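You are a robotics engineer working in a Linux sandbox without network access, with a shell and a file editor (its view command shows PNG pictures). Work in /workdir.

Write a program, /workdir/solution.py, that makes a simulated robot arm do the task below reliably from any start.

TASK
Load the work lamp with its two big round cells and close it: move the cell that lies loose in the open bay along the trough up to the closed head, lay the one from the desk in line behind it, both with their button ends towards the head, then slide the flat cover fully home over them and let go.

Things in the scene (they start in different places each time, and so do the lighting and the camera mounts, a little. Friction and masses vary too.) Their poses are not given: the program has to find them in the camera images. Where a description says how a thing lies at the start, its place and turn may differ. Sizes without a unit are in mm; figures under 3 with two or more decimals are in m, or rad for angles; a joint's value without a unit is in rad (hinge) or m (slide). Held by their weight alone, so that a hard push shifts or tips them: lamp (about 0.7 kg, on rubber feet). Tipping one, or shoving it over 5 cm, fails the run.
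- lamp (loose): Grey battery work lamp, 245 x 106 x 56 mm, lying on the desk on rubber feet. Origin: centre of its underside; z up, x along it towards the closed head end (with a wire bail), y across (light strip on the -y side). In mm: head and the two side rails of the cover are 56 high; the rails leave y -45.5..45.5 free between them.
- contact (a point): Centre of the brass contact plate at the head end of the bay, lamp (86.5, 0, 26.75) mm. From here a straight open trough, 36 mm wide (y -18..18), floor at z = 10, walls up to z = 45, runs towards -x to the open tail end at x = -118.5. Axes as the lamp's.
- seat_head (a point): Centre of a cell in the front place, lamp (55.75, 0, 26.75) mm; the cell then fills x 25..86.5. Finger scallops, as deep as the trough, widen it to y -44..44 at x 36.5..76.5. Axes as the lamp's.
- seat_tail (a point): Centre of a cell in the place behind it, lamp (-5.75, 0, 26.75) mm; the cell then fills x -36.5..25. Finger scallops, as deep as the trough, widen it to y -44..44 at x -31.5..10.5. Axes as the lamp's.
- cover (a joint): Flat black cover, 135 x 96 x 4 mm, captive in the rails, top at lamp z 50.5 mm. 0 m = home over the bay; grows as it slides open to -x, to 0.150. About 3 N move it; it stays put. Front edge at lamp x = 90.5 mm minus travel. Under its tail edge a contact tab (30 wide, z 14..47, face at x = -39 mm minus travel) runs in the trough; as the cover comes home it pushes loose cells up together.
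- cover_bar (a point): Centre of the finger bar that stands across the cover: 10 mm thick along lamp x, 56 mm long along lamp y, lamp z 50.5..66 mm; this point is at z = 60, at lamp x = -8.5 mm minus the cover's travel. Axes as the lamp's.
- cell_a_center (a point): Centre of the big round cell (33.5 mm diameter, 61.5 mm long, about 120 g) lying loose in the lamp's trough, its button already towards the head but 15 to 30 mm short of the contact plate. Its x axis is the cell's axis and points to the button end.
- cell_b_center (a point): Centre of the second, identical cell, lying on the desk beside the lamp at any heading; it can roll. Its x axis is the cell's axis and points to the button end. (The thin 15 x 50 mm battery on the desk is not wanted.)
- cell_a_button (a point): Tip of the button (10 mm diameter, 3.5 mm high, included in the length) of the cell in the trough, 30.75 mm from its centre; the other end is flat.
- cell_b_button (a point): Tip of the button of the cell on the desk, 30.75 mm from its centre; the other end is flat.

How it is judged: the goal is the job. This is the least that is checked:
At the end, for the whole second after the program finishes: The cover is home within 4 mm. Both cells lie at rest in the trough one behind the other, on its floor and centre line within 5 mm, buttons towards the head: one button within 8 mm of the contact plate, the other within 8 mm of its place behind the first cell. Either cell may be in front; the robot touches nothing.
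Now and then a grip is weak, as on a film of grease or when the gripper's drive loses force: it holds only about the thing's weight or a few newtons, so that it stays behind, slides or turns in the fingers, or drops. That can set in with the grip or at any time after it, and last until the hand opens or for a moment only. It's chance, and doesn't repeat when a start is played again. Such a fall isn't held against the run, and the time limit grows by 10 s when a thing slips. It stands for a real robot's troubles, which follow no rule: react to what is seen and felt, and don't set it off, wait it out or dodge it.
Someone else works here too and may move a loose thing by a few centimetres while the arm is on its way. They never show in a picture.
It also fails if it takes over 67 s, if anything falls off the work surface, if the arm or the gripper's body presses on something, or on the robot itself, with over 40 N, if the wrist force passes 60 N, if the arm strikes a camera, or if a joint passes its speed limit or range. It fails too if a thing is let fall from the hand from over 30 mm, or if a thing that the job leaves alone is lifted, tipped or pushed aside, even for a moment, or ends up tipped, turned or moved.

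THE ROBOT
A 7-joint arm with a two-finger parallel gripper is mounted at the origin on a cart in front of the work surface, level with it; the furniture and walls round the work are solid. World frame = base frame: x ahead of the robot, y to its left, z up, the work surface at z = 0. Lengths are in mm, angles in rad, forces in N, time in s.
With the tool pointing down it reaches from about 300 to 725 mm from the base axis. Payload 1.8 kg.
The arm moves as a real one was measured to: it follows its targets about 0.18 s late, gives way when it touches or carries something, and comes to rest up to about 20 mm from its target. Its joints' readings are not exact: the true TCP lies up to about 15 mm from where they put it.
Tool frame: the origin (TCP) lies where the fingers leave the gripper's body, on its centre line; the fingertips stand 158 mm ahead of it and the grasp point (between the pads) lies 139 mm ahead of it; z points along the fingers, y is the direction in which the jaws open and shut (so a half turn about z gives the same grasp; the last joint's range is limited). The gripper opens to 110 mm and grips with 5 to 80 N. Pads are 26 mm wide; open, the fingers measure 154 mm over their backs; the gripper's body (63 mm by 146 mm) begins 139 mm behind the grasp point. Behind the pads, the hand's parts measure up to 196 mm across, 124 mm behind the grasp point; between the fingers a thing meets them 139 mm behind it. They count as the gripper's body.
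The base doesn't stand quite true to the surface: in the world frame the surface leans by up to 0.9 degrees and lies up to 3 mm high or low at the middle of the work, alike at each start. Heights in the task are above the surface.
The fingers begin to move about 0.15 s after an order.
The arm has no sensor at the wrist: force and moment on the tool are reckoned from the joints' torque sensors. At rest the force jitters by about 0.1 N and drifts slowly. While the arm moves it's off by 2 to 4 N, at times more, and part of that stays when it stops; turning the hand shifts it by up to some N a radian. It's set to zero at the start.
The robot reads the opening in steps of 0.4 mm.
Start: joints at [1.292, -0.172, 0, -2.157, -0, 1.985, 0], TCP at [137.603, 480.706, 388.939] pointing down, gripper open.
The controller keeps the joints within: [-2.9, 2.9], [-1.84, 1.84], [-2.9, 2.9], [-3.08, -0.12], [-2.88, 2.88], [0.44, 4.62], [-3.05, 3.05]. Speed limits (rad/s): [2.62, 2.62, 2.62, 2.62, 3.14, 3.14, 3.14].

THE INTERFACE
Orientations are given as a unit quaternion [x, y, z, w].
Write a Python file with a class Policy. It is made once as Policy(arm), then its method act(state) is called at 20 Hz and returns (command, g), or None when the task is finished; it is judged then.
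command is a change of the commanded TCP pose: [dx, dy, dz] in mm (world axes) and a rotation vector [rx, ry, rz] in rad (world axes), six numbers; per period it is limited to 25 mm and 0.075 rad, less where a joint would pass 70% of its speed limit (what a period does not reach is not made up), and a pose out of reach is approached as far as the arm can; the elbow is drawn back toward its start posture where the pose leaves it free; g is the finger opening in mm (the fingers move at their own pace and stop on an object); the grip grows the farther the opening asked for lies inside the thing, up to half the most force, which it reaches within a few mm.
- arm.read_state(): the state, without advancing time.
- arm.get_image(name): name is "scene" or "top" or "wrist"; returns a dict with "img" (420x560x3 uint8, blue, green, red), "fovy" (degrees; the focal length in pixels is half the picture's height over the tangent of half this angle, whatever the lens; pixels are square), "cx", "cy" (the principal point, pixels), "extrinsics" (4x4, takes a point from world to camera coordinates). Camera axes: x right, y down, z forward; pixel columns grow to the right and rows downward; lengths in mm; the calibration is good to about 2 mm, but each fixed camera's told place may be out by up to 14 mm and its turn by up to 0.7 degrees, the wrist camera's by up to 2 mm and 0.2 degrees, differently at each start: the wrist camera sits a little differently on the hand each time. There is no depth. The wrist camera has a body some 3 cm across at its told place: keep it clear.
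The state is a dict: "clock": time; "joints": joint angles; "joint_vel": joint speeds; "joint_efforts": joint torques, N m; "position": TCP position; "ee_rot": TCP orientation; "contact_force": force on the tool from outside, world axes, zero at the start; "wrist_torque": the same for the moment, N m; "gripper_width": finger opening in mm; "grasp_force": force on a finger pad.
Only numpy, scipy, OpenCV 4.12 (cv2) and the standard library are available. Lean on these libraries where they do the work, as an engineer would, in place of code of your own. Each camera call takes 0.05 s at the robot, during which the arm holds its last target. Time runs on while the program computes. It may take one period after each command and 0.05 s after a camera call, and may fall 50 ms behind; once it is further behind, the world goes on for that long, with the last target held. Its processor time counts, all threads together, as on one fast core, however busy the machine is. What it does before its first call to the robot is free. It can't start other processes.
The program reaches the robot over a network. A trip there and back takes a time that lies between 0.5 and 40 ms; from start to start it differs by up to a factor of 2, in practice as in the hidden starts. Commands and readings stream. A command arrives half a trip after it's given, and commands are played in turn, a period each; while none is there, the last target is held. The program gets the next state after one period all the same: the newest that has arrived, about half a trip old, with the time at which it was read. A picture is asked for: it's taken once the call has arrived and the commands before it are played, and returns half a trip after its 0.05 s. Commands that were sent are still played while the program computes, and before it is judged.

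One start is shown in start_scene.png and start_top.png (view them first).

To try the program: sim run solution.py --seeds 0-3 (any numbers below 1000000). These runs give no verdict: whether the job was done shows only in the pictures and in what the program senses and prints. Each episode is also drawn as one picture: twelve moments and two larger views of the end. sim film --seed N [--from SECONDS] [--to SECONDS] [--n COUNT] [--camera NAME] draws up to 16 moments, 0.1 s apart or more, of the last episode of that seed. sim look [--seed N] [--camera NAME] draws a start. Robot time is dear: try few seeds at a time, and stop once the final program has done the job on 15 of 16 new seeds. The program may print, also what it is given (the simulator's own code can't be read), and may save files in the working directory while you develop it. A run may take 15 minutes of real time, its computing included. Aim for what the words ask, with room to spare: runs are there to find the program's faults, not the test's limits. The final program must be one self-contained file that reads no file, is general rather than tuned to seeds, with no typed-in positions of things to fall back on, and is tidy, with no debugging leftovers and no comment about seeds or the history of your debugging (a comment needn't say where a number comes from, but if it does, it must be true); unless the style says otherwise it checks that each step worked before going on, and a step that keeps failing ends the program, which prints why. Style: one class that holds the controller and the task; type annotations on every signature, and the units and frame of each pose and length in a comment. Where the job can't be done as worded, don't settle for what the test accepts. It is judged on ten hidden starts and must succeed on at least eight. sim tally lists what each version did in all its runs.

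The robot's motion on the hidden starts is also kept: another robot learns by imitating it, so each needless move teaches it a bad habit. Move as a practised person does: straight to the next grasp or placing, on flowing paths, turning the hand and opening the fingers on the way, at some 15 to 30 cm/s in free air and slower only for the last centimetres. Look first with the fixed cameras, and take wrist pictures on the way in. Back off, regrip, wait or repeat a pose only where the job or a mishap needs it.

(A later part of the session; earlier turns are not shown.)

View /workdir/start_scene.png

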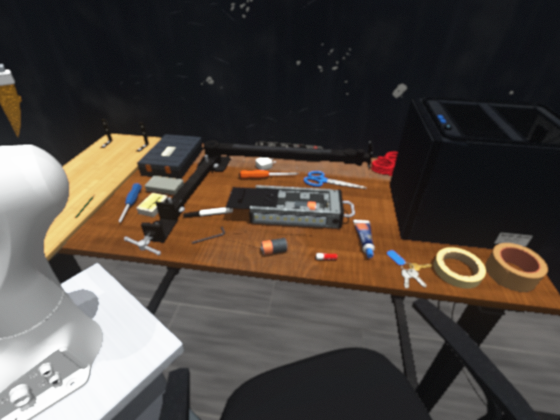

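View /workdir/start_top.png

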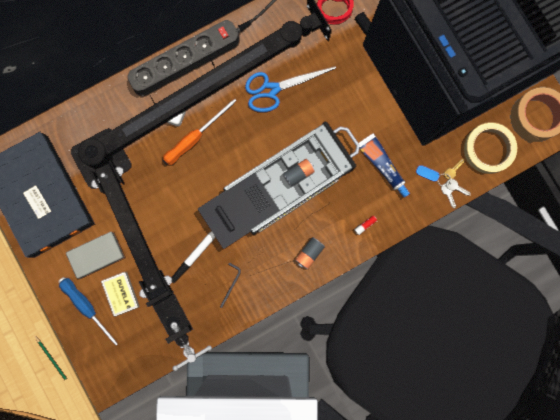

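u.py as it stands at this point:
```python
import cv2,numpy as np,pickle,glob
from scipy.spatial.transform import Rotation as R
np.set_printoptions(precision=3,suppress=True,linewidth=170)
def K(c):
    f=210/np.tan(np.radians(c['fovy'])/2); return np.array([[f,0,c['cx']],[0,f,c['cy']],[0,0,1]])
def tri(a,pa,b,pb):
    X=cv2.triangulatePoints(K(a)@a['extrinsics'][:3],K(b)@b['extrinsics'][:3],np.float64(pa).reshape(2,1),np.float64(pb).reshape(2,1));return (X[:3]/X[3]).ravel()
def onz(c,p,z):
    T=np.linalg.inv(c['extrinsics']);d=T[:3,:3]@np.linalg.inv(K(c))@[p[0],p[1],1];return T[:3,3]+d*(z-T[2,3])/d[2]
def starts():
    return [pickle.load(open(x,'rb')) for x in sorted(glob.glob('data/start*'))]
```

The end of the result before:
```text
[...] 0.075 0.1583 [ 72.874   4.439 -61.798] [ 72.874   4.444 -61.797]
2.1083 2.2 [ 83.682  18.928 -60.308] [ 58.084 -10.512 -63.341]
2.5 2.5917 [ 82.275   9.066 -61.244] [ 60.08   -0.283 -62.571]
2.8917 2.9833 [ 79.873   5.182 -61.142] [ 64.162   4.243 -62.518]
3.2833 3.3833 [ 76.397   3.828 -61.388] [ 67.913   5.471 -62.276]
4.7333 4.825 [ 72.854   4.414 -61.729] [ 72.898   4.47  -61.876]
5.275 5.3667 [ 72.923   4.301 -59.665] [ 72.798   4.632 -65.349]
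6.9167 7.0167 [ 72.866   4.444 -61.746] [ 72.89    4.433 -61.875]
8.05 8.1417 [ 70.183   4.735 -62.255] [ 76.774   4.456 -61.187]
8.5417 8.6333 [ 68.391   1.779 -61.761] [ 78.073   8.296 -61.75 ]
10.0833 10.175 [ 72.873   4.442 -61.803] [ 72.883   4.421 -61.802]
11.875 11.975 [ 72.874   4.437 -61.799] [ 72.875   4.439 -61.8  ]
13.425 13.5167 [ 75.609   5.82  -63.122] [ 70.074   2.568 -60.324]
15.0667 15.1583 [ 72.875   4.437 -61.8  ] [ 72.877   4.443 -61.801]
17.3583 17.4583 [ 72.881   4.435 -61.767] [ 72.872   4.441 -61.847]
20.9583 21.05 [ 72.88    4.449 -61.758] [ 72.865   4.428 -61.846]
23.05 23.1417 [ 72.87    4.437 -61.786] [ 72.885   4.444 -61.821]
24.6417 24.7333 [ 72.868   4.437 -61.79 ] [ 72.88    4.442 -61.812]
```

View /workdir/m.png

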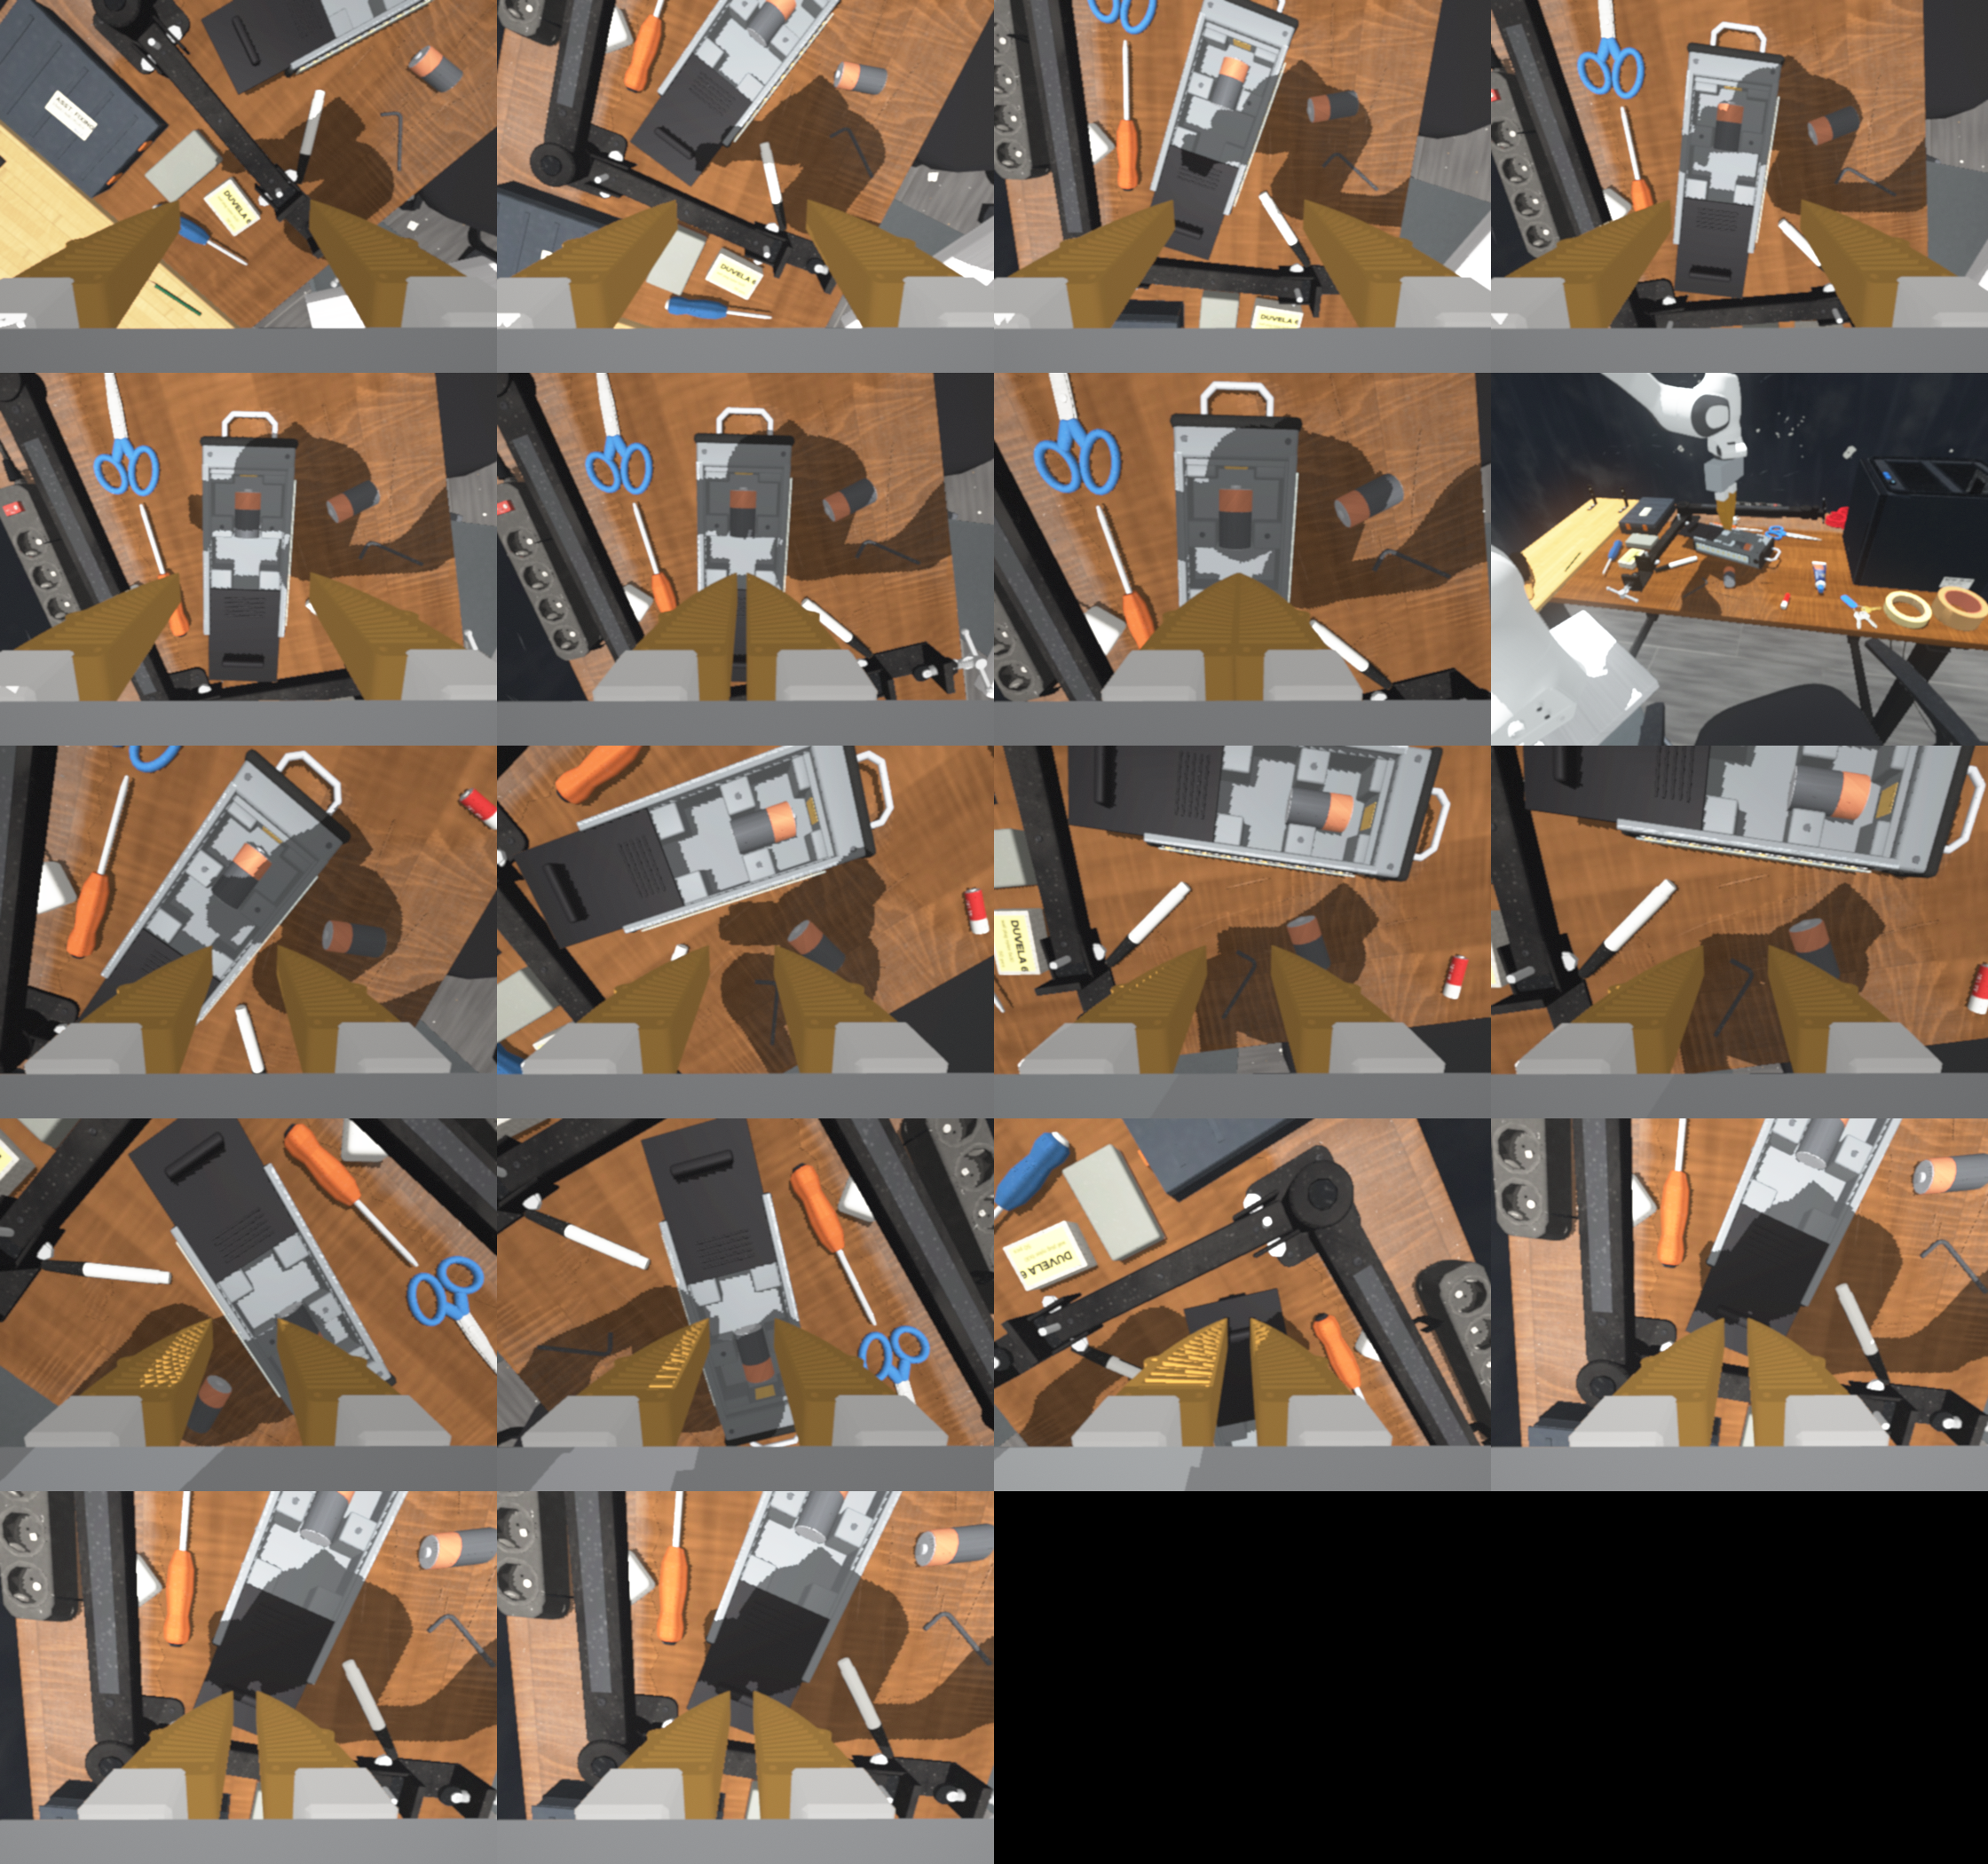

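```bash
cd /workdir; cp probe.pkl probe0.pkl; python3 -c "
from u import *
log,pics=pickle.load(open('probe0.pkl','rb'))
z=lambda i,a,b,c,d,k:cv2.resize(pics[i][1]['img'][a:b,c:d],None,fx=k,fy=k,interpolation=cv2.INTER_CUBIC)
cv2.imwrite('m.png',np.hstack([z(6,20,370,190,370,4.5),z(8,0,350,170,420,4.5)]))
cv2.imwrite('z.png',np.vstack([z(11,0,240,0,480,4),z(13,0,200,80,560,4)]))
"
```

View /workdir/m.png

View /workdir/z.png

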